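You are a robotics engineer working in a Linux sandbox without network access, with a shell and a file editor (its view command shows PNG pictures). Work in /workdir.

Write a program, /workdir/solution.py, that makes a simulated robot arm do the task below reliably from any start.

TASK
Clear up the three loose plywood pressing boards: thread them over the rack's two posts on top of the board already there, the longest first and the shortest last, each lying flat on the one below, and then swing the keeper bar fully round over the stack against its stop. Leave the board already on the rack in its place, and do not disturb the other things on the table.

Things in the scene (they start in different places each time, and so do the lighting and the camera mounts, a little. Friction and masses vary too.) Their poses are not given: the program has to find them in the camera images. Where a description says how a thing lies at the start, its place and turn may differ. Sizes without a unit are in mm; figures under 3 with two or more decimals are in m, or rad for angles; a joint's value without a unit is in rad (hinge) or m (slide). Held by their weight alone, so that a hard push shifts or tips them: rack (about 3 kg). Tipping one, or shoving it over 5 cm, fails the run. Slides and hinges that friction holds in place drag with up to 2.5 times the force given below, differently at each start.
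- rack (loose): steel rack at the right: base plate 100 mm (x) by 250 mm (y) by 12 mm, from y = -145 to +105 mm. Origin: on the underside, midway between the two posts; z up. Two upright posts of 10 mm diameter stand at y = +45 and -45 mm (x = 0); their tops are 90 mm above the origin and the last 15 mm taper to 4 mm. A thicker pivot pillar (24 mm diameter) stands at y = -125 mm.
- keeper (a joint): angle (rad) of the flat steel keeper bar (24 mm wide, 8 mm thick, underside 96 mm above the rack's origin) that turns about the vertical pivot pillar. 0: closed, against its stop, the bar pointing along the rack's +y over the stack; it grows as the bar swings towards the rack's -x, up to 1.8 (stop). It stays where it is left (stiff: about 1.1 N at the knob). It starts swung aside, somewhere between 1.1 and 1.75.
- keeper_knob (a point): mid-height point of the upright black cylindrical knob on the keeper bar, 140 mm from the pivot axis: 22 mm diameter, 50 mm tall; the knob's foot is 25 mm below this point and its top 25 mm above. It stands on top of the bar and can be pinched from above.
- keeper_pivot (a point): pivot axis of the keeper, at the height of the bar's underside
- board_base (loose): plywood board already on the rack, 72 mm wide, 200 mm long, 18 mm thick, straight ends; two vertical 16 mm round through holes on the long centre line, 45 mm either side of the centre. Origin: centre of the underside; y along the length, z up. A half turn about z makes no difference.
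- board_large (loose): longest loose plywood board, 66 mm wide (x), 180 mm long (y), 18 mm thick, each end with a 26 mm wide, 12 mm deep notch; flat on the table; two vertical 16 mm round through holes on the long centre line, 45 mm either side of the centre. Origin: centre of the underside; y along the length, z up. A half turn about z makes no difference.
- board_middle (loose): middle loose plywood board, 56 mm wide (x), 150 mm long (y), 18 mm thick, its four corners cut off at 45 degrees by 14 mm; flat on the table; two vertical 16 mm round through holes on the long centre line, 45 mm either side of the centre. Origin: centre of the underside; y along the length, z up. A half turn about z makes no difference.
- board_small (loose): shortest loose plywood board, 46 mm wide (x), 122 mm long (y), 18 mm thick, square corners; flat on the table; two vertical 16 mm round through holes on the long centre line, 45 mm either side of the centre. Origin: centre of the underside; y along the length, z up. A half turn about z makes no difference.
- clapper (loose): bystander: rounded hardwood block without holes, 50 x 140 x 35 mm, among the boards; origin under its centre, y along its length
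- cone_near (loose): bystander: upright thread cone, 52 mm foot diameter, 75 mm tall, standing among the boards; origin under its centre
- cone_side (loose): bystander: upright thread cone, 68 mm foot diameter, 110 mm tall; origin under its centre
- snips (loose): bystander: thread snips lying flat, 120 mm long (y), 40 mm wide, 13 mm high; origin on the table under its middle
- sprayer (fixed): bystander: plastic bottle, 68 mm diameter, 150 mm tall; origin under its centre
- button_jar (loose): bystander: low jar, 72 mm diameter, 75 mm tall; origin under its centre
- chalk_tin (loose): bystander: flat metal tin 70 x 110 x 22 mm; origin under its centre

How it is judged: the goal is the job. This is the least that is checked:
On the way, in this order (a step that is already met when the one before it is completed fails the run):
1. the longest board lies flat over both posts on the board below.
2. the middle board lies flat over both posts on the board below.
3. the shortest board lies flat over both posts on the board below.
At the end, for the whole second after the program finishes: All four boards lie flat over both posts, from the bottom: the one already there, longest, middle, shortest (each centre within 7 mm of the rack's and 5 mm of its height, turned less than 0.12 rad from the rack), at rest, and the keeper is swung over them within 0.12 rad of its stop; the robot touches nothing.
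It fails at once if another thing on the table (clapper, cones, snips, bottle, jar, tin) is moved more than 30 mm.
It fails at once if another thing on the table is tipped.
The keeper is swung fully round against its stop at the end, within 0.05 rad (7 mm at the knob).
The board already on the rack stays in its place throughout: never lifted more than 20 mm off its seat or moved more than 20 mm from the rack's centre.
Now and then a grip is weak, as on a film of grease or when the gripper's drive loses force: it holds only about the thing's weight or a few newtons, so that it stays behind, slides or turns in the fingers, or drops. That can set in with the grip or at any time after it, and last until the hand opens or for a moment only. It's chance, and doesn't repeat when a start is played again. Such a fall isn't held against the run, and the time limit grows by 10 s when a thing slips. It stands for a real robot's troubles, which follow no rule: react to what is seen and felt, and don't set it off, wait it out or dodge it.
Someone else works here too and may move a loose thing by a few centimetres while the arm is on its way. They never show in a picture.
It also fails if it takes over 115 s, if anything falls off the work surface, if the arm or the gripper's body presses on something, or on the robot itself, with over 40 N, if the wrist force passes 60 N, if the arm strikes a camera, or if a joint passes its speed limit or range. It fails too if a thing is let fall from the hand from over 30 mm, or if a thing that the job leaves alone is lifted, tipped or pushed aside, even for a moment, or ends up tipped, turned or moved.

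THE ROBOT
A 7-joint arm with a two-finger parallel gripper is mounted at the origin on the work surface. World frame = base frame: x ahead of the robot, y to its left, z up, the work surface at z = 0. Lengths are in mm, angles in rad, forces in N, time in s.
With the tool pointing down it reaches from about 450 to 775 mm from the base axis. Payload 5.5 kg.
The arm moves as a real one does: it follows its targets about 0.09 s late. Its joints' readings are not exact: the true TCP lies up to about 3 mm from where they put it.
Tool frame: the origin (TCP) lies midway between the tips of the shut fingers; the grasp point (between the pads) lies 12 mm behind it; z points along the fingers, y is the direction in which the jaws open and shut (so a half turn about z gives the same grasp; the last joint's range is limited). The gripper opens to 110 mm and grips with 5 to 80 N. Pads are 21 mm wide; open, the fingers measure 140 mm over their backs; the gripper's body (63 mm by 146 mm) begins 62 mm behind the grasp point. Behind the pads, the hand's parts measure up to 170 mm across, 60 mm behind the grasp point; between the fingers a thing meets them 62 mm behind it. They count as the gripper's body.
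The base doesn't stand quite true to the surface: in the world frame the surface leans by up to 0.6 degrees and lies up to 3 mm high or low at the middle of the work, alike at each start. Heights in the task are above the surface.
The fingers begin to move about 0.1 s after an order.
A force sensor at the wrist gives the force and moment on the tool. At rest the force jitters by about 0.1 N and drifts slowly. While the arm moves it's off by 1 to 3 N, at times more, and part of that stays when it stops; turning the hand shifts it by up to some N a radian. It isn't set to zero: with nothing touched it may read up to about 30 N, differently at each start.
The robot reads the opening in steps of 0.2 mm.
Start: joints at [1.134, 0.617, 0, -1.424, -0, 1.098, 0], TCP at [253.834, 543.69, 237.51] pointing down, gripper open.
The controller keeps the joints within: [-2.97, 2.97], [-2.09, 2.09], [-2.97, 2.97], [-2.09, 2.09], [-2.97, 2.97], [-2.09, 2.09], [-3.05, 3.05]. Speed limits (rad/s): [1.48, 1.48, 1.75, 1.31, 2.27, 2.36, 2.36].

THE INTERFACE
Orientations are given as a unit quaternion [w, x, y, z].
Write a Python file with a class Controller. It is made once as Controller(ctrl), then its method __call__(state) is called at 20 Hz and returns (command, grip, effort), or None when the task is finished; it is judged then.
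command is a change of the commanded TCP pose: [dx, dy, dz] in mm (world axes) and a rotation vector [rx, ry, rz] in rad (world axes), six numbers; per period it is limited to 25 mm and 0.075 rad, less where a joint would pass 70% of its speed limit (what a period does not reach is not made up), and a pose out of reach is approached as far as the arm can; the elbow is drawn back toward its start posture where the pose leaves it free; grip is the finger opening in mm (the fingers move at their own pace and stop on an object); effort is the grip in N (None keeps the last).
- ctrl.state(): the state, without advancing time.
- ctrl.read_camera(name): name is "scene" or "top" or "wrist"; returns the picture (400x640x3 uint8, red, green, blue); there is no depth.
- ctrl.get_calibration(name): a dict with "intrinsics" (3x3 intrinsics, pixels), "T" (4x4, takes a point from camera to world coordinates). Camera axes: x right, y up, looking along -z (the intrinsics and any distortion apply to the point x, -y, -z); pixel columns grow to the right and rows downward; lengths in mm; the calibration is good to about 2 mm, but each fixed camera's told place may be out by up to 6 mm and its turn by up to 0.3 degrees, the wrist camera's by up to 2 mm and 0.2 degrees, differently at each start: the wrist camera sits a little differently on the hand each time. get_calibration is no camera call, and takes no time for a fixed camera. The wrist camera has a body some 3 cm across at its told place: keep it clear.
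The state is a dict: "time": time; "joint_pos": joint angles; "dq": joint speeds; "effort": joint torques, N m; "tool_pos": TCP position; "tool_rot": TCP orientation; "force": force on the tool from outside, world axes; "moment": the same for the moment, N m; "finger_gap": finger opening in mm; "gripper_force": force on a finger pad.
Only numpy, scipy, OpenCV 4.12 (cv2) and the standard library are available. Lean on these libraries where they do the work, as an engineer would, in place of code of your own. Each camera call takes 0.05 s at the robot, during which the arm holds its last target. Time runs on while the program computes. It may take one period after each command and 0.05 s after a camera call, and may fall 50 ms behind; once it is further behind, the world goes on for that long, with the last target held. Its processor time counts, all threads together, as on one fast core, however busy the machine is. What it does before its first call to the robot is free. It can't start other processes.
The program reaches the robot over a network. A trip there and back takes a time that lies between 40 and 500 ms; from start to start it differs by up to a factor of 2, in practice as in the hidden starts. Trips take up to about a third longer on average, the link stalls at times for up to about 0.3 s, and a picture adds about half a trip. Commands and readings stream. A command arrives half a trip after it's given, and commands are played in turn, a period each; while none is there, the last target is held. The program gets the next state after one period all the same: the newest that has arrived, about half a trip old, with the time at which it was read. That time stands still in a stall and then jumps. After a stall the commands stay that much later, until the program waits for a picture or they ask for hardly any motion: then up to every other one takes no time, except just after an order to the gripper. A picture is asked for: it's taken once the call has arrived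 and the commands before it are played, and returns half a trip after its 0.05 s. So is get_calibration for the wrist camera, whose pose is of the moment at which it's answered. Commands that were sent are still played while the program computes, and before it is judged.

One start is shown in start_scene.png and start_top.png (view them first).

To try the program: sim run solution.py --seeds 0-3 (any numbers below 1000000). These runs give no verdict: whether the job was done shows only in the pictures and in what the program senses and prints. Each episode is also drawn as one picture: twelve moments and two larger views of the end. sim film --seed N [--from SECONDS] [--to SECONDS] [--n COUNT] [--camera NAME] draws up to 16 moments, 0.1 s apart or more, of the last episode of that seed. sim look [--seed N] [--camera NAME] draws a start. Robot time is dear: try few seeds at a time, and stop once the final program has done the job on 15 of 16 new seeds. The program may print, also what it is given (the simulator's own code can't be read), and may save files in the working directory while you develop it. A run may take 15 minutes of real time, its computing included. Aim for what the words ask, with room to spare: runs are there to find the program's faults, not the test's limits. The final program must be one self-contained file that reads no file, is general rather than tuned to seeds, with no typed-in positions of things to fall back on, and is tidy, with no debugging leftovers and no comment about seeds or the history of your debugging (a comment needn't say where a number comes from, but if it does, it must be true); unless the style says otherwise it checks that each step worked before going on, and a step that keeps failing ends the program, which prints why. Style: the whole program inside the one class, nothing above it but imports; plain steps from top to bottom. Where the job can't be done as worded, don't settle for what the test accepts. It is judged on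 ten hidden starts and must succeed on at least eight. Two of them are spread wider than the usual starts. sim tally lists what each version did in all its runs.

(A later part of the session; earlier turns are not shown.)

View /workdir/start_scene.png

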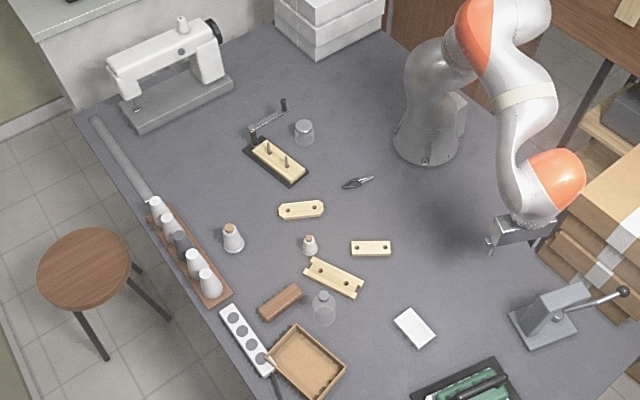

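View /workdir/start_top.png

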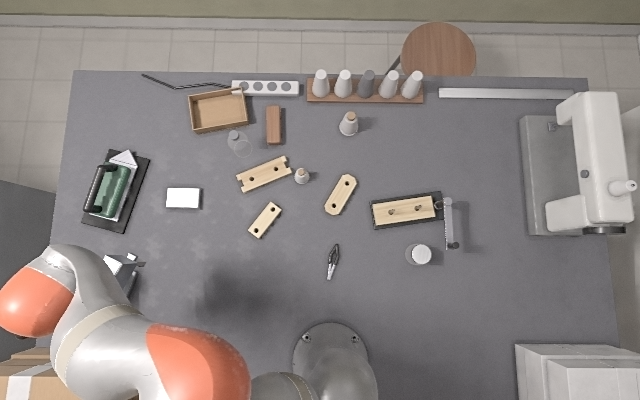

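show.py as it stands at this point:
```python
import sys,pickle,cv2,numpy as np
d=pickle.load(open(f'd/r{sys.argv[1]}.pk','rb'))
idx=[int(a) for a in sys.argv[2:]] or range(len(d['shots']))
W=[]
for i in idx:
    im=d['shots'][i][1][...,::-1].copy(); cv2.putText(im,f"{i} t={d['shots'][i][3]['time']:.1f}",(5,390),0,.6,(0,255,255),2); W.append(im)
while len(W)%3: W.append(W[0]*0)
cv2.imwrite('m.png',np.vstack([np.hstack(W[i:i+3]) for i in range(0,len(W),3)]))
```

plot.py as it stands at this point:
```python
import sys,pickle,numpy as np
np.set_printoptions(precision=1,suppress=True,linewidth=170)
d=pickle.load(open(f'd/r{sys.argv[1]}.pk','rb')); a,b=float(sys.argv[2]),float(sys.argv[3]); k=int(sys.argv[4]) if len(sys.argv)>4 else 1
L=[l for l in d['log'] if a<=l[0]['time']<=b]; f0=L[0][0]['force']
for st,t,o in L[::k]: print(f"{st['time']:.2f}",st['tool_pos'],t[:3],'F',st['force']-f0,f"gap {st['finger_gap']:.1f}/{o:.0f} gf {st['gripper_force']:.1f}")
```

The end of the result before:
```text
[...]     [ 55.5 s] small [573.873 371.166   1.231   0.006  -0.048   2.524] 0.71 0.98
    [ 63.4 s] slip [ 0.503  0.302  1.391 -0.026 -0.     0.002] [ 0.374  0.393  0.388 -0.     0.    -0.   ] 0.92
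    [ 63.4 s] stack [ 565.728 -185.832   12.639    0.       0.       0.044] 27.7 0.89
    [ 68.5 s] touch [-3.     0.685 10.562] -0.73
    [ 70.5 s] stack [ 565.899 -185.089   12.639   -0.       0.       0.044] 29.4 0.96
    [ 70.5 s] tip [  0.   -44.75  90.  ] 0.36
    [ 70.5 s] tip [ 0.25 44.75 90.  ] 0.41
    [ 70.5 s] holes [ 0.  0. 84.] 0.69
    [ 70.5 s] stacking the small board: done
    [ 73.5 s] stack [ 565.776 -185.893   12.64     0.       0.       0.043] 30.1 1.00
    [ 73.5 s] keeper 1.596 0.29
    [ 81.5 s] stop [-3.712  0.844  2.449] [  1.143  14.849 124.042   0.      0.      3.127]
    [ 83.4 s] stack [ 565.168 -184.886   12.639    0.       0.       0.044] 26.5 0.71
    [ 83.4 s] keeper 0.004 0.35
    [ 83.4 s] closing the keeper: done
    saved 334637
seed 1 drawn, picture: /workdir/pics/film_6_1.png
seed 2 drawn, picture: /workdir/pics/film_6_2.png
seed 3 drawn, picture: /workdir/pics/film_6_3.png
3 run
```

```bash
cd /workdir; python3 show.py 334637 4 7 8 9 10 14 15 16 3; python3 plot.py 334637 37.5 41.3 1 | cut -c1-120;  python3 plot.py 334637 79 82 2; sim tally
```

View /workdir/m.png

View /workdir/pics/film_6_3.png

```text
37.51 [ 566.3 -184.7  102.7] [ 566.4 -184.8   94. ] F [0. 0. 0.] gap 55.9/44 gf 8.0
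37.56 [ 566.4 -184.8  102.6] [ 566.4 -184.8   92.3] F [0.2 0.1 1.1] gap 55.9/44 gf 8.0
37.61 [ 566.4 -184.8  101.6] [ 566.4 -184.8   90.5] F [-0.2 -0.4  0.3] gap 55.9/44 gf 8.0
37.66 [ 566.4 -184.8  100.1] [ 566.4 -184.8   88.8] F [ 0.1 -0.3  0.2] gap 55.9/44 gf 8.0
37.71 [ 566.4 -184.7   98.4] [ 566.4 -184.8   87. ] F [-0.6 -0.2 -0.2] gap 55.9/44 gf 8.0
37.76 [ 566.3 -184.7   96.6] [ 566.4 -184.8   85.3] F [-0.1  0.1 -0.4] gap 55.9/44 gf 8.0
37.81 [ 566.4 -184.8   94.9] [ 566.4 -184.8   83.5] F [-0.3  0.2  0.3] gap 55.9/44 gf 8.0
37.86 [ 566.3 -184.7   93.1] [ 566.4 -184.8   81.8] F [-0.4 -0.2 -0.2] gap 55.9/44 gf 8.0
37.91 [ 566.4 -184.7   91.4] [ 566.4 -184.8   80.2] F [-0.2  0.5 -0.1] gap 55.9/44 gf 8.0
37.96 [ 566.3 -184.8   89.6] [ 566.4 -184.8   78.8] F [-0.   0.  -0.5] gap 55.9/44 gf 8.0
38.01 [ 566.3 -184.8   87.9] [ 566.4 -184.8   77.6] F [-0.2 -0.1 -0.1] gap 55.9/44 gf 8.0
38.06 [ 566.4 -184.7   86.1] [ 566.4 -184.8   76.4] F [-0.3  0.   0.1] gap 55.9/44 gf 8.0
38.11 [ 566.3 -184.7   84.4] [ 566.4 -184.8   75.3] F [-0.2  0.  -0.6] gap 55.9/44 gf 8.0
38.16 [ 566.3 -184.8   82.7] [ 566.4 -184.8   74.4] F [-0.4 -0.3 -0.4] gap 55.9/44 gf 8.0
38.21 [ 566.3 -184.7   81. ] [ 566.4 -184.8   73.5] F [ 0.2 -0.3 -0.3] gap 55.9/44 gf 8.0
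38.26 [ 566.3 -184.7   79.6] [ 566.4 -184.8   72.7] F [-0.3 -0.3 -0.1] gap 55.9/44 gf 8.0
38.31 [ 566.3 -184.7   78.2] [ 566.4 -184.8   72. ] F [-0.2  0.3 -0.3] gap 55.9/44 gf 8.0
38.36 [ 566.3 -184.8   77. ] [ 566.4 -184.8   71.3] F [-0.4  0.1 -0.3] gap 55.9/44 gf 8.0
38.40 [ 566.3 -184.8   76.1] [ 566.4 -184.8   70.7] F [-0.3  0.2 -0.4] gap 55.9/44 gf 8.0
38.46 [ 566.3 -184.7   74.9] [ 566.4 -184.8   70.2] F [-0.4  0.  -0.1] gap 55.9/44 gf 8.0
38.51 [ 566.3 -184.8   74. ] [ 566.4 -184.8   69.7] F [-0.1 -0.5 -0.1] gap 55.9/44 gf 8.0
38.56 [ 566.4 -184.7   73.1] [ 566.4 -184.8   69.2] F [ 0.1 -0.5  0. ] gap 55.9/44 gf 8.0
38.61 [ 566.3 -184.7   72.4] [ 566.4 -184.8   68.8] F [-0.1 -0.1 -0.2] gap 55.9/44 gf 8.0
38.66 [ 566.3 -184.8   71.7] [ 566.4 -184.8   68.5] F [ 0.1 -0.1  0.1] gap 55.9/44 gf 8.0
38.70 [ 566.3 -184.8   71.1] [ 566.4 -184.8   68.1] F [ 0.2  0.1 -0. ] gap 55.9/44 gf 8.0
38.76 [ 566.4 -184.8   70.5] [ 566.4 -184.8   67.8] F [ 0.1 -0.  -0.2] gap 55.9/44 gf 8.0
38.80 [ 566.3 -184.7   70. ] [ 566.4 -184.8   67.5] F [-0.3 -0.1 -0. ] gap 55.9/44 gf 8.0
38.86 [ 566.3 -184.7   69.4] [ 566.4 -184.8   67.2] F [-0.2 -0.2 -0.2] gap 55.9/44 gf 8.0
38.91 [ 566.3 -184.7   69. ] [ 566.4 -184.8   66.9] F [-0.7  0.  -0.2] gap 55.9/44 gf 8.0
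38.96 [ 566.3 -184.7   68.6] [ 566.4 -184.8   66.6] F [-0.6  0.6 -0.1] gap 55.9/44 gf 8.0
39.00 [ 566.3 -184.8   68.4] [ 566.4 -184.8   66.3] F [-0.4  0.  -0.1] gap 55.9/44 gf 8.0
39.06 [ 566.3 -184.7   68. ] [ 566.4 -184.8   66. ] F [-0.1  0.2  0.1] gap 55.9/44 gf 8.0
39.10 [ 566.3 -184.8   67.7] [ 566.4 -184.8   65.7] F [-0.1 -0.1  0.4] gap 55.9/44 gf 8.0
39.16 [ 566.4 -184.7   67.4] [ 566.4 -184.8   65.4] F [-0.1  0.1  0.1] gap 55.9/44 gf 8.0
39.21 [ 566.3 -184.7   67.1] [ 566.4 -184.8   65.1] F [0.  0.  0.3] gap 55.9/44 gf 8.0
39.26 [ 566.4 -184.7   66.8] [ 566.4 -184.8   64.8] F [0.2 0.2 0.2] gap 55.9/44 gf 8.0
39.31 [ 566.3 -184.7   66.5] [ 566.4 -184.8   64.5] F [-0.  -0.   0.1] gap 55.9/44 gf 8.0
39.36 [ 566.3 -184.7   66.1] [ 566.4 -184.8   64.2] F [0.1 0.4 0.1] gap 55.9/44 gf 8.0
39.41 [ 566.4 -184.7   65.9] [ 566.4 -184.8   63.9] F [ 0.   0.6 -0. ] gap 55.9/44 gf 8.0
39.46 [ 566.3 -184.7   65.5] [ 566.4 -184.8   63.6] F [-0.   0.3 -0.1] gap 55.9/44 gf 8.0
39.51 [ 566.4 -184.7   65.3] [ 566.4 -184.8   63.3] F [0.1 0.3 0.1] gap 55.9/44 gf 8.0
39.56 [ 566.4 -184.8   65. ] [ 566.4 -184.8   63. ] F [-0.4  0.2  0.1] gap 55.9/44 gf 8.0
39.60 [ 566.3 -184.7   64.7] [ 566.4 -184.8   62.7] F [-0.3  0.1 -0. ] gap 55.9/44 gf 8.0
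39.66 [ 566.3 -184.8   64.4] [ 566.4 -184.8   62.4] F [-0.3  0.2  0.3] gap 55.9/44 gf 8.0
39.71 [ 566.3 -184.7   64.1] [ 566.4 -184.8   62.1] F [-0.5 -0.2  0.3] gap 55.9/44 gf 8.0
39.76 [ 566.4 -184.7   63.8] [ 566.4 -184.8   61.8] F [-0.4 -0.2  0.3] gap 55.9/44 gf 8.0
39.81 [ 566.3 -184.7   63.4] [ 566.4 -184.8   61.5] F [-0.7 -0.1  0.2] gap 55.9/44 gf 8.0
39.85 [ 566.4 -184.7   63.2] [ 566.4 -184.8   61.2] F [-0.5 -0.   0. ] gap 55.9/44 gf 8.0
39.91 [ 566.3 -184.8   62.8] [ 566.4 -184.8   60.9] F [-0.6  0.1  0.1] gap 55.9/44 gf 8.0
39.96 [ 566.3 -184.8   62.6] [ 566.4 -184.8   60.6] F [-0.6 -0.3  0.2] gap 55.9/44 gf 8.0
40.01 [ 566.3 -184.7   62.2] [ 566.4 -184.8   60.3] F [-0.4 -0.1  0.1] gap 55.9/44 gf 8.0
40.06 [ 566.4 -184.8   62. ] [ 566.4 -184.8   60. ] F [-0.4 -0.  -0.2] gap 55.9/44 gf 8.0
40.10 [ 566.4 -184.7   61.7] [ 566.4 -184.8   59.7] F [-0.3 -0.3 -0.3] gap 55.9/44 gf 8.0
40.16 [ 566.3 -184.7   61.4] [ 566.4 -184.8   59.4] F [-0.5 -0.3 -0.2] gap 55.9/44 gf 8.0
40.21 [ 566.3 -184.7   61.1] [ 566.4 -184.8   59.1] F [-0.5 -0.1 -0.1] gap 55.9/44 gf 8.0
40.26 [ 566.4 -184.7   60.8] [ 566.4 -184.8   58.8] F [-0.2  0.2 -0.2] gap 55.9/44 gf 8.0
40.31 [ 566.3 -184.7   60.4] [ 566.4 -184.8   58.5] F [-0.5 -0.3 -0. ] gap 55.9/44 gf 8.0
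40.36 [ 566.3 -184.8   60.2] [ 566.4 -184.8   58.2] F [-0.8 -0.8  1.1] gap 55.9/44 gf 8.0
40.41 [ 566.4 -184.7   60. ] [ 566.4 -184.7   60. ] F [-4.4  1.  14.9] gap 55.9/44 gf 8.0
40.46 [ 566.4 -184.8   59.9] [ 566.4 -184.7   60.3] F [-5.1  0.8 17.3] gap 55.9/44 gf 8.0
40.50 [ 566.4 -184.8   59.7] [ 566.4 -184.7   61.2] F [-5.6  0.8 18.3] gap 55.9/44 gf 8.0
40.56 [ 566.4 -184.8   59.4] [ 566.4 -184.7   62.5] F [-5.6  0.3 17.1] gap 55.9/44 gf 8.0
40.61 [ 566.4 -184.8   59.1] [ 566.4 -184.7   64.3] F [-5.8  0.4 17.4] gap 55.9/44 gf 8.0
40.66 [ 566.4 -184.8   59. ] [ 566.4 -184.7   66.6] F [-3.7  0.  11.6] gap 55.9/44 gf 8.0
40.71 [ 566.3 -184.8   59.5] [ 566.4 -184.7   69.2] F [-0.8  0.  -0.2] gap 55.8/44 gf 20.0
40.76 [ 566.3 -184.8   60.1] [ 566.4 -184.7   72.1] F [-0.8  0.2 -0.1] gap 55.8/44 gf 20.0
40.81 [ 566.3 -184.7   60.8] [ 566.4 -184.7   75.4] F [-0.6  0.2 -0.4] gap 55.8/44 gf 20.0
40.86 [ 566.3 -184.7   62. ] [ 566.4 -184.7   78.8] F [-0.5  0.5 -0.2] gap 55.8/44 gf 20.0
40.91 [ 566.3 -184.7   63.5] [ 566.4 -184.7   82.4] F [-0.4  0.5 -0.7] gap 55.8/44 gf 20.0
40.96 [ 566.3 -184.7   65.5] [ 566.4 -184.7   86.2] F [ 0.2  0.  -0.5] gap 55.8/44 gf 20.0
41.01 [ 566.3 -184.7   67.9] [ 566.4 -184.7   90.1] F [-0.3  0.1 -0.7] gap 55.8/44 gf 20.0
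41.06 [ 566.3 -184.7   70.7] [ 566.4 -184.7   94. ] F [-0.7  0.2 -0.5] gap 55.8/44 gf 20.0
41.10 [ 566.3 -184.7   73.2] [ 566.4 -184.7   97.9] F [-0.5 -0.1 -0.5] gap 55.8/44 gf 20.0
41.16 [ 566.3 -184.8   77.1] [ 566.4 -184.7  101.8] F [-0.1 -0.4 -0.6] gap 55.8/44 gf 20.0
41.21 [ 566.3 -184.7   80.6] [ 566.4 -184.7  105.6] F [ 0.   0.2 -0.3] gap 55.8/44 gf 20.0
41.26 [ 566.3 -184.7   84.3] [ 566.4 -184.7  109.2] F [ 0.1 -0.3 -0. ] gap 55.8/44 gf 20.0
79.04 [ 535.7 -174.6  124.7] [ 553.6 -170.8  124.6] F [0. 0. 0.] gap 25.0/25 gf 0.9
79.14 [ 541.9 -173.1  124.7] [ 557.6 -170.4  124.6] F [-0.3  0.1 -1.4] gap 25.0/25 gf 0.9
79.24 [ 547.5 -172.   124.7] [ 560.6 -170.1  124.6] F [ 0.2  0.3 -0.5] gap 25.0/25 gf 0.8
79.33 [ 552.  -171.2  124.6] [ 562.7 -169.9  124.6] F [-0.3 -0.1 -1.1] gap 25.0/25 gf 0.8
79.44 [ 556.5 -170.7  124.7] [ 563.8 -169.9  124.6] F [ 0.   0.  -0.7] gap 25.0/25 gf 0.8
79.54 [ 559.8 -170.3  124.6] [ 563.9 -169.8  124.6] F [ 0.2  0.1 -1. ] gap 25.0/25 gf 0.8
79.64 [ 562.1 -170.1  124.6] [ 563.9 -169.8  124.6] F [-0.4  0.2 -0.9] gap 25.0/25 gf 0.8
79.74 [ 563.4 -170.   124.6] [ 563.9 -169.8  124.6] F [ 0.1  0.2 -0.8] gap 25.0/25 gf 0.8
79.84 [ 563.8 -169.9  124.6] [ 564.2 -169.8  124.6] F [-0.1  0.2 -1.1] gap 25.0/25 gf 0.8
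79.94 [ 563.8 -169.9  124.6] [ 564.4 -169.8  124.6] F [-0.4  0.1 -1.1] gap 25.0/25 gf 0.8
80.04 [ 563.9 -170.   124.6] [ 564.7 -169.8  124.6] F [-0.5  0.4 -1. ] gap 25.0/25 gf 0.8
80.14 [ 564.  -169.9  124.7] [ 564.9 -169.8  124.6] F [-0.6  0.5 -1. ] gap 25.0/25 gf 0.8
80.24 [ 564.3 -169.9  124.7] [ 565.2 -169.8  124.6] F [-0.7  0.8 -0.8] gap 25.0/25 gf 0.8
80.34 [ 564.5 -169.9  124.6] [ 565.4 -169.8  124.6] F [-0.9  0.6 -0.9] gap 25.0/25 gf 0.8
80.44 [ 564.8 -169.9  124.6] [ 565.7 -169.8  124.6] F [-1.   0.7 -0.5] gap 25.0/25 gf 0.8
80.54 [ 565.  -169.9  124.6] [ 565.9 -169.8  124.6] F [-0.6  0.9 -0.4] gap 25.0/25 gf 0.8
80.64 [ 565.3 -169.9  124.7] [ 566.2 -169.8  124.6] F [-1.   0.8 -0.3] gap 25.0/25 gf 0.8
80.74 [ 565.6 -169.9  124.6] [ 566.4 -169.8  124.6] F [-0.9  1.1 -1. ] gap 25.0/25 gf 0.8
80.84 [ 565.8 -169.8  124.7] [ 566.7 -169.8  124.6] F [-0.9  0.9 -0.6] gap 25.0/25 gf 0.8
80.94 [ 566.1 -169.8  124.7] [ 566.9 -169.8  124.6] F [-0.7  1.1 -0.2] gap 25.0/25 gf 0.8
81.04 [ 566.3 -169.8  124.7] [ 567.2 -169.8  124.6] F [-1.1  1.1 -0.6] gap 25.0/25 gf 0.8
81.14 [ 566.5 -169.8  124.7] [ 567.4 -169.7  124.6] F [-1.3  1.3 -0.2] gap 25.0/25 gf 0.8
81.24 [ 566.8 -169.8  124.6] [ 567.7 -169.7  124.6] F [-1.3  1.3 -0.2] gap 25.0/25 gf 0.8
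81.34 [ 567.  -169.8  124.6] [ 567.9 -169.7  124.6] F [-1.6  1.4  0.2] gap 25.0/25 gf 1.1
81.43 [ 567.2 -169.8  124.7] [ 567.2 -169.8  124.7] F [-3.9  1.   1.7] gap 25.0/25 gf 2.2
81.53 [ 567.2 -169.9  124.7] [ 567.2 -169.8  124.7] F [-6.1  1.   3. ] gap 25.1/60 gf 3.4
81.64 [ 567.3 -169.8  124.6] [ 567.2 -169.8  124.7] F [-8.6  1.1  4.2] gap 25.1/60 gf 4.6
81.74 [ 567.2 -169.8  124.6] [ 567.2 -169.8  124.7] F [-2.8  1.6  1. ] gap 25.1/60 gf 1.6
81.84 [ 567.2 -169.8  124.7] [ 567.2 -169.8  124.7] F [ 0.7  2.1 -2. ] gap 34.2/60 gf 0.0
81.93 [ 567.2 -169.9  124.7] [ 567.2 -169.8  124.7] F [ 0.5  2.  -2. ] gap 55.6/60 gf 0.0
version 1, probe.py: 1 runs, on seeds 0; peak wrist force 2 N, highest fall 0 mm, largest shift of a thing to be left alone 0 mm
version 2, dev.py: 2 runs, on seeds 0-1; peak wrist force 35 N, highest fall 4 mm, largest shift of a thing to be left alone 0 mm
version 3, dev.py: 3 runs, on seeds 1-3; peak wrist force 18 N, highest fall 0 mm, largest shift of a thing to be left alone 0 mm
The program as it stands hasn't run.
```

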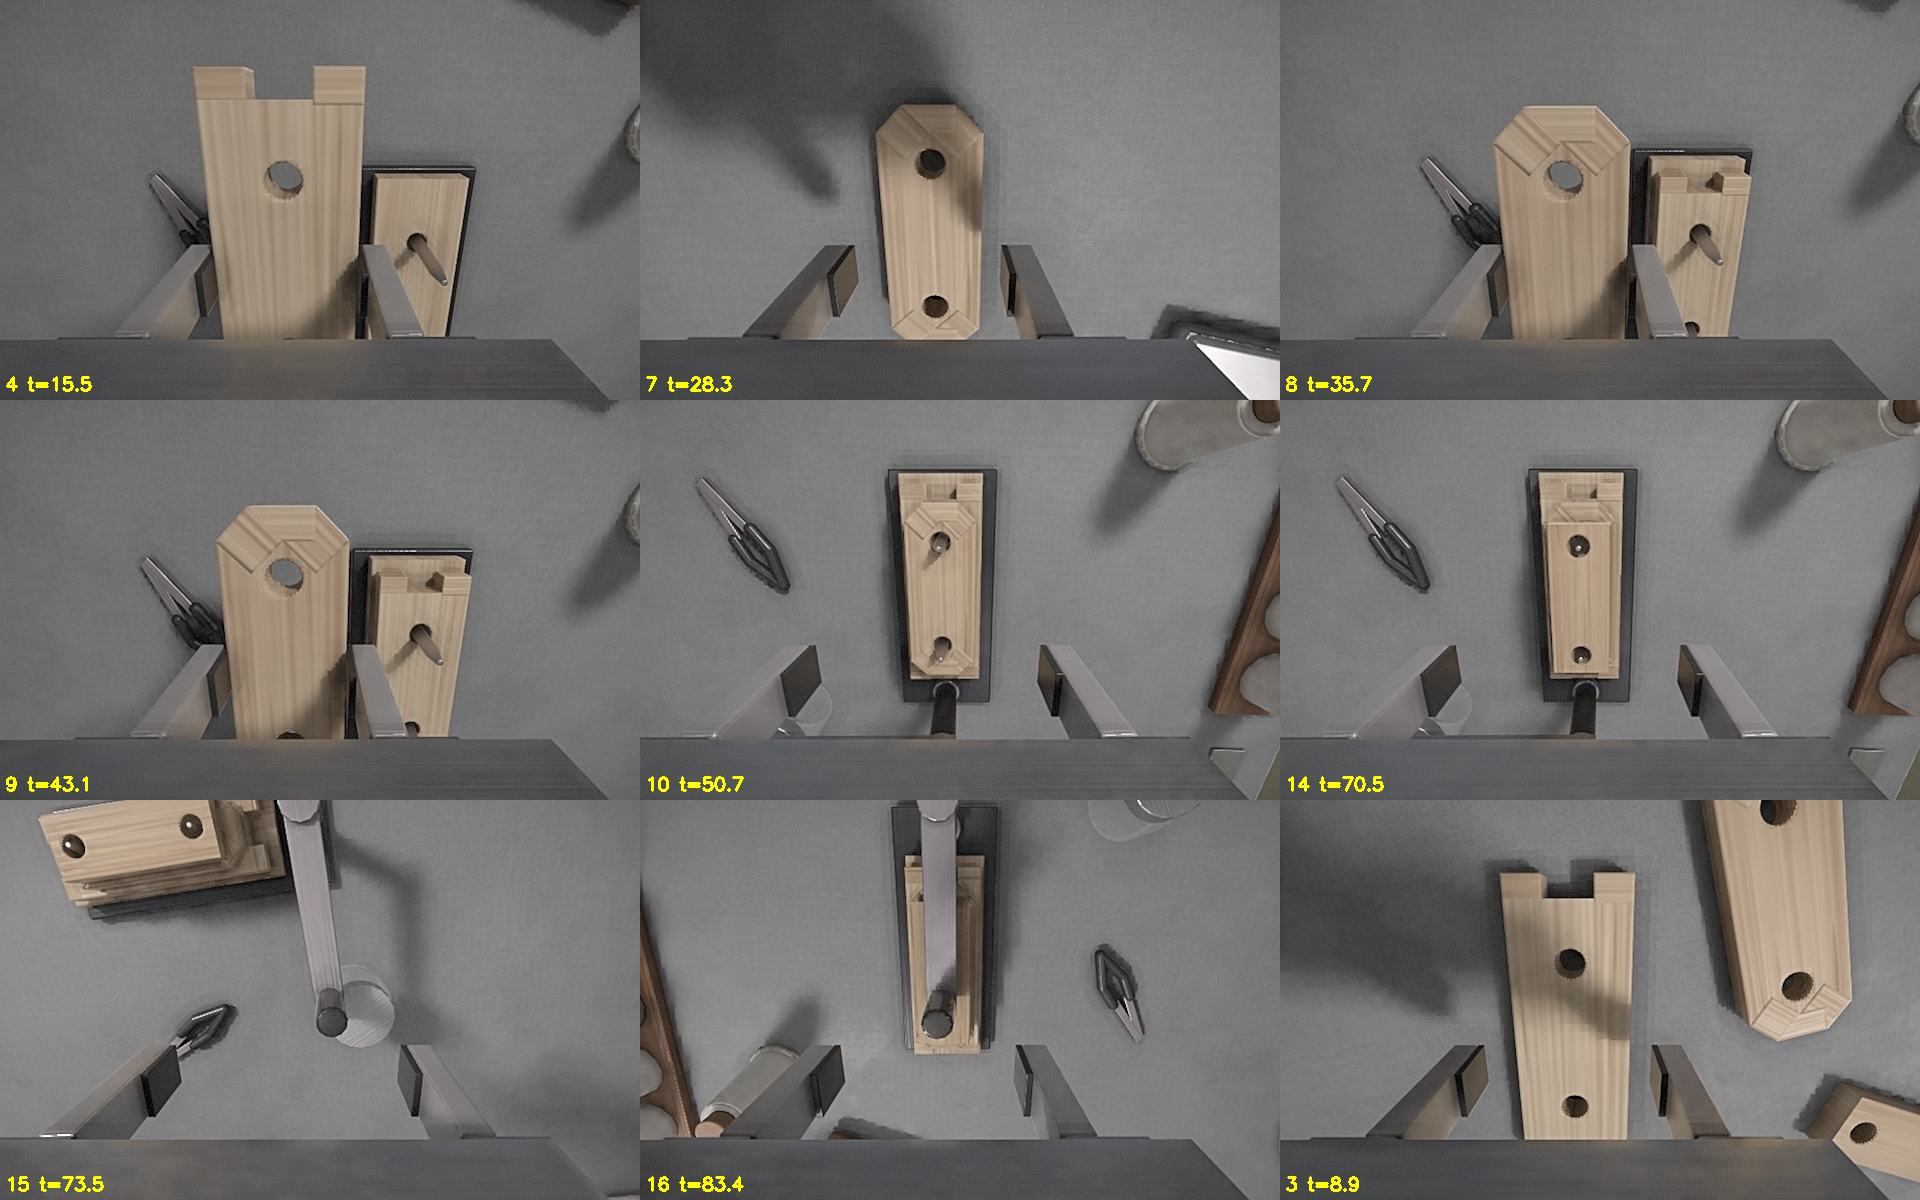

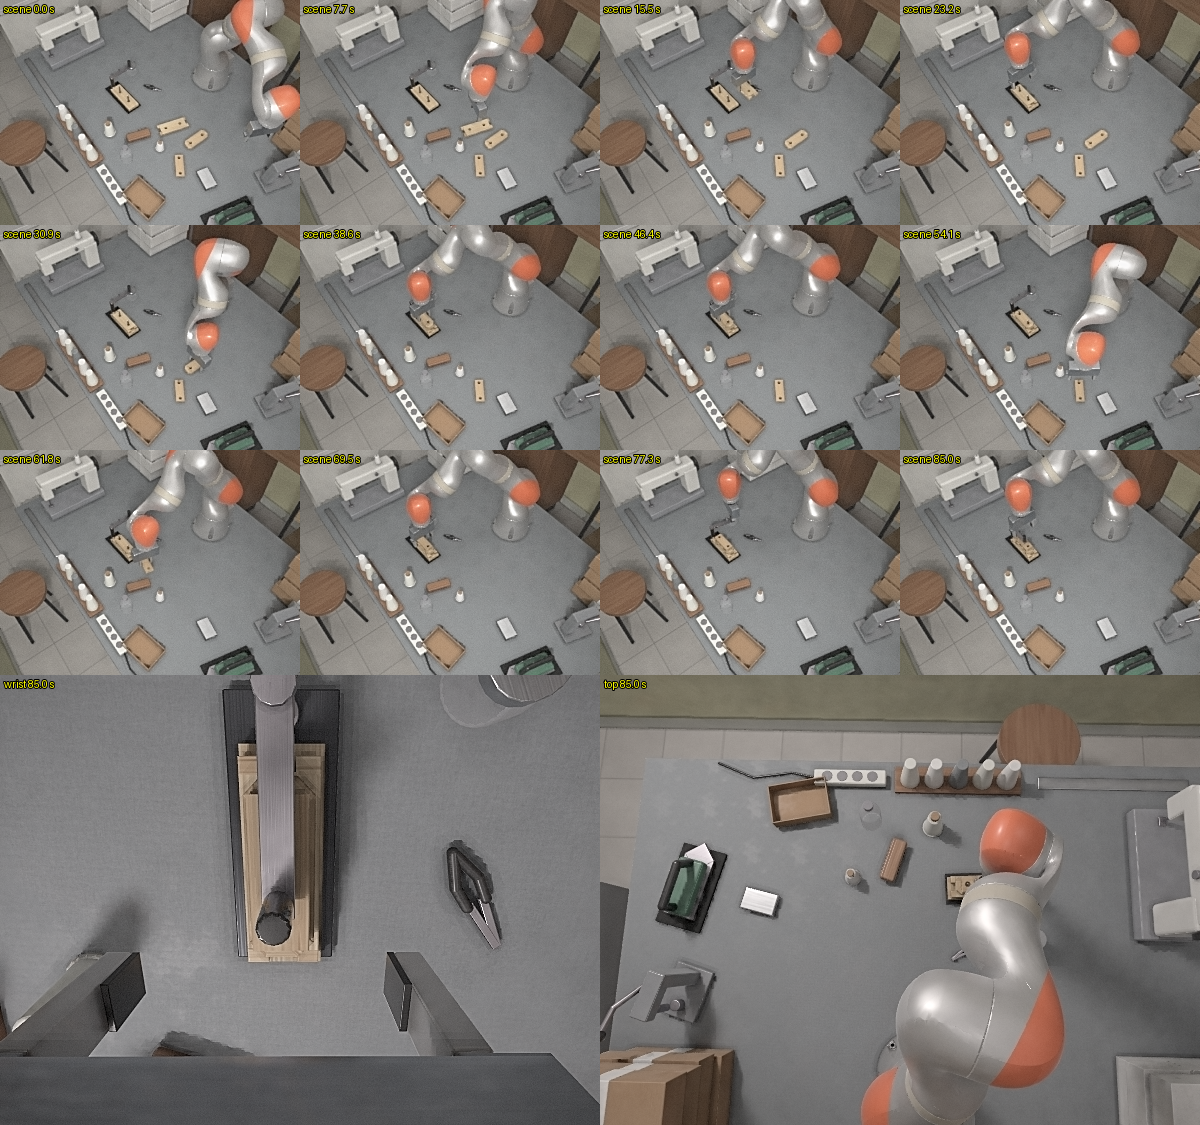

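```bash
cd /workdir; python3 plot.py 334637 35.7 37.6 1 | cut -c1-120; python3 plot.py 334637 8.9 12 2
```

```text
35.91 [ 470.8 -123.7  127.9] [ 474.1 -125.8  127.5] F [0. 0. 0.] gap 55.9/44 gf 20.0
35.96 [ 470.8 -123.7  128. ] [ 477.9 -128.3  126.9] F [-0.2 -0.2 -0. ] gap 55.9/44 gf 20.0
36.01 [ 470.8 -123.7  128. ] [ 482.9 -131.4  126.2] F [-0.  -0.2 -0. ] gap 55.9/44 gf 20.0
36.06 [ 470.8 -123.7  128. ] [ 488.8 -135.2  125.3] F [-0.  -0.3  0.1] gap 55.9/44 gf 20.0
36.10 [ 470.9 -123.7  127.9] [ 495.6 -139.6  124.3] F [-0.5  0.6  0.1] gap 55.9/44 gf 20.0
36.16 [ 471.8 -124.3  127.8] [ 502.9 -144.2  123.2] F [-1.6  0.5  0.1] gap 55.9/44 gf 20.0
36.21 [ 473.7 -125.5  127.5] [ 510.7 -149.2  122. ] F [-1.9  0.8  0.5] gap 55.9/44 gf 20.0
36.26 [ 477.  -127.6  127.1] [ 518.6 -154.2  120.9] F [-1.4  0.8  0.4] gap 55.9/44 gf 20.0
36.31 [ 481.5 -130.4  126.3] [ 526.5 -159.3  119.7] F [-0.9  1.2  0.1] gap 55.9/44 gf 20.0
36.35 [ 486.1 -133.4  125.7] [ 534.3 -164.2  118.5] F [-1.3  0.5  0.4] gap 55.9/44 gf 20.0
36.41 [ 493.5 -138.1  124.6] [ 541.6 -168.9  117.4] F [-1.  -0.  -0.3] gap 55.9/44 gf 20.0
36.46 [ 500.6 -142.7  123.6] [ 548.3 -173.2  116.4] F [-1.5 -0.7  0.1] gap 55.9/44 gf 20.0
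36.51 [ 508.2 -147.5  122.4] [ 554.3 -177.1  115.5] F [-0.7 -0.2 -0.6] gap 55.9/44 gf 20.0
36.56 [ 516.  -152.5  121.3] [ 559.3 -180.2  114.8] F [-0.5  0.4 -0.1] gap 55.9/44 gf 20.0
36.61 [ 523.8 -157.6  120.1] [ 563.1 -182.7  114.2] F [-0.9 -0.1  0.7] gap 55.9/44 gf 20.0
36.66 [ 531.6 -162.5  119. ] [ 565.5 -184.2  113.9] F [-0.5  0.4  0.1] gap 55.9/44 gf 20.0
36.71 [ 539.  -167.2  117.9] [ 566.4 -184.8  113.8] F [ 0.  -0.5 -0.2] gap 55.9/44 gf 20.0
36.76 [ 545.9 -171.6  116.8] [ 566.4 -184.8  112.6] F [-0.  -0.6  0.1] gap 55.9/44 gf 20.0
36.80 [ 551.1 -174.9  116. ] [ 566.4 -184.8  109.9] F [ 0.4 -0.1  0.1] gap 55.9/44 gf 20.0
36.86 [ 557.3 -178.9  115.1] [ 566.4 -184.8  106.6] F [ 0.1 -0.7 -0.1] gap 55.9/44 gf 20.0
36.91 [ 561.3 -181.5  114.6] [ 566.4 -184.8  103.9] F [ 0.5 -0.9  0.4] gap 55.9/44 gf 20.0
36.96 [ 564.  -183.3  114. ] [ 566.4 -184.8  102.8] F [ 1.4 -1.  -0.2] gap 55.9/44 gf 20.0
37.01 [ 565.6 -184.3  113.7] [ 566.4 -184.8  102.8] F [ 0.7 -1.1  0.8] gap 55.9/44 gf 20.0
37.06 [ 566.2 -184.7  112.8] [ 566.4 -184.8  102.8] F [ 0.7 -0.3  1.2] gap 55.9/44 gf 20.0
37.10 [ 566.4 -184.8  111.3] [ 566.4 -184.8  102.8] F [ 0.6 -0.5  1.1] gap 55.9/44 gf 20.0
37.16 [ 566.4 -184.8  108.1] [ 566.4 -184.8  102.8] F [ 0.3 -0.3 -0.2] gap 55.9/44 gf 20.0
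37.21 [ 566.3 -184.7  105.5] [ 566.4 -184.8  102.8] F [-0.1  0.1 -0.9] gap 55.9/44 gf 20.0
37.26 [ 566.2 -184.7  103.6] [ 566.4 -184.8  102.8] F [-0.1 -0.1 -1.2] gap 55.9/44 gf 8.0
37.31 [ 566.2 -184.7  103. ] [ 566.4 -184.8  101. ] F [ 0.  -0.1 -0.1] gap 55.9/44 gf 8.0
37.36 [ 566.3 -184.7  102.7] [ 566.4 -184.8   99.3] F [ 0.2 -0.4  0.4] gap 55.9/44 gf 8.0
37.41 [ 566.3 -184.7  102.7] [ 566.4 -184.8   97.5] F [-0.  -0.2  0.8] gap 55.9/44 gf 8.0
37.46 [ 566.3 -184.8  102.7] [ 566.4 -184.8   95.8] F [ 0.  -0.4 -0.2] gap 55.9/44 gf 8.0
37.51 [ 566.3 -184.7  102.7] [ 566.4 -184.8   94. ] F [-0.  -0.3  0.2] gap 55.9/44 gf 8.0
37.56 [ 566.4 -184.8  102.6] [ 566.4 -184.8   92.3] F [ 0.1 -0.2  1.4] gap 55.9/44 gf 8.0
9.00 [435.  176.9  44.1] [434.9 176.9  40.1] F [0. 0. 0.] gap 82.0/82 gf 0.0
9.09 [435.  176.9  44.1] [434.8 176.9  32.1] F [-0.4  0.   0.1] gap 82.0/82 gf 0.0
9.19 [435.1 176.9  43.9] [434.7 177.   25.4] F [-0.3 -0.   0.7] gap 82.0/82 gf 0.0
9.30 [435.1 177.   40.3] [434.6 177.   24.3] F [-0.2 -0.1  1.4] gap 82.0/82 gf 0.0
9.40 [434.9 177.   33.4] [434.6 177.   24.3] F [-0.2 -0.5  0.5] gap 82.0/82 gf 0.0
9.49 [434.6 177.   27.1] [434.6 177.   24.3] F [-0.  -0.4 -0.8] gap 82.0/82 gf 0.0
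9.60 [434.5 176.9  24.4] [434.6 177.   24. ] F [-0.3 -0.3 -0.2] gap 82.0/82 gf 0.0
9.69 [434.6 177.   24.3] [434.6 177.   23.5] F [-0.1 -0.1  0.1] gap 82.0/82 gf 0.0
9.80 [434.6 177.   24.3] [434.6 177.   23. ] F [-0.  -0.3  0. ] gap 82.0/82 gf 0.0
9.90 [434.6 176.9  24.1] [434.6 177.   22.5] F [-0.1 -0.3  0.3] gap 82.0/82 gf 0.0
10.00 [434.7 177.   23.7] [434.6 177.   22. ] F [-0.1 -0.2  0.1] gap 82.0/82 gf 0.0
10.10 [434.7 177.   23.2] [434.6 177.   21.5] F [0.2 0.1 0.1] gap 82.0/82 gf 0.0
10.20 [434.7 177.   22.7] [434.6 177.   21. ] F [-0.2 -0.4  0.3] gap 82.0/82 gf 0.0
10.30 [434.7 177.   22.2] [434.6 177.   20.5] F [-0.2 -0.6  0.2] gap 82.0/82 gf 0.0
10.40 [434.6 177.   21.7] [434.6 177.   20. ] F [-0.3 -0.2 -0.3] gap 82.0/82 gf 0.0
10.50 [434.7 177.   21.2] [434.6 177.   19.5] F [-0.6 -0.2  0.5] gap 82.0/82 gf 0.0
10.60 [434.7 177.   20.7] [434.6 177.   19. ] F [-0.3  0.   0. ] gap 82.0/82 gf 0.0
10.70 [434.6 177.   20.2] [434.6 177.   18.5] F [-0.1 -0.3 -0.1] gap 82.0/82 gf 0.0
10.80 [434.7 177.   19.7] [434.6 177.   18. ] F [-0.2 -0.2  0. ] gap 82.0/82 gf 0.0
10.90 [434.7 177.   19.2] [434.6 177.   17.5] F [-0.2 -0.4 -0.1] gap 82.0/82 gf 0.0
11.00 [434.6 177.   18.7] [434.6 177.   17. ] F [ 0.1 -0.2  0.1] gap 82.0/82 gf 0.0
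11.09 [434.6 177.   18.2] [434.6 177.   16.5] F [-0.1 -0.2 -0.2] gap 82.0/82 gf 0.0
11.20 [434.7 177.   17.7] [434.6 177.   14. ] F [ 0.  -0.   0.2] gap 82.0/82 gf 0.0
11.30 [434.7 176.9  17.2] [434.6 177.   11.5] F [-0.2 -0.5 -0.4] gap 82.0/82 gf 0.0
11.40 [434.7 177.   16.6] [434.6 177.    9. ] F [-0.1 -0.1  0.3] gap 82.0/82 gf 0.0
11.50 [434.7 177.   14.7] [434.6 177.    8.3] F [-0.4 -0.  -0.3] gap 82.0/82 gf 0.0
11.60 [434.7 177.   12.2] [434.6 177.    8.3] F [-0.2 -0.3 -0.1] gap 82.0/82 gf 0.0
11.70 [434.6 177.    9.7] [434.6 177.    8.3] F [-0.3 -0.4 -0.4] gap 82.0/82 gf 0.0
11.80 [434.6 176.9   8.4] [434.6 177.    8.3] F [-0.3 -0.3 -0.5] gap 82.0/54 gf 0.0
11.90 [434.7 177.    8.3] [434.6 177.    8.3] F [-0.2 -0.5 -0.2] gap 82.0/54 gf 0.0
12.00 [434.6 177.    8.3] [434.6 177.    8.3] F [ 0.  -0.2  0. ] gap 82.0/54 gf 0.0
```

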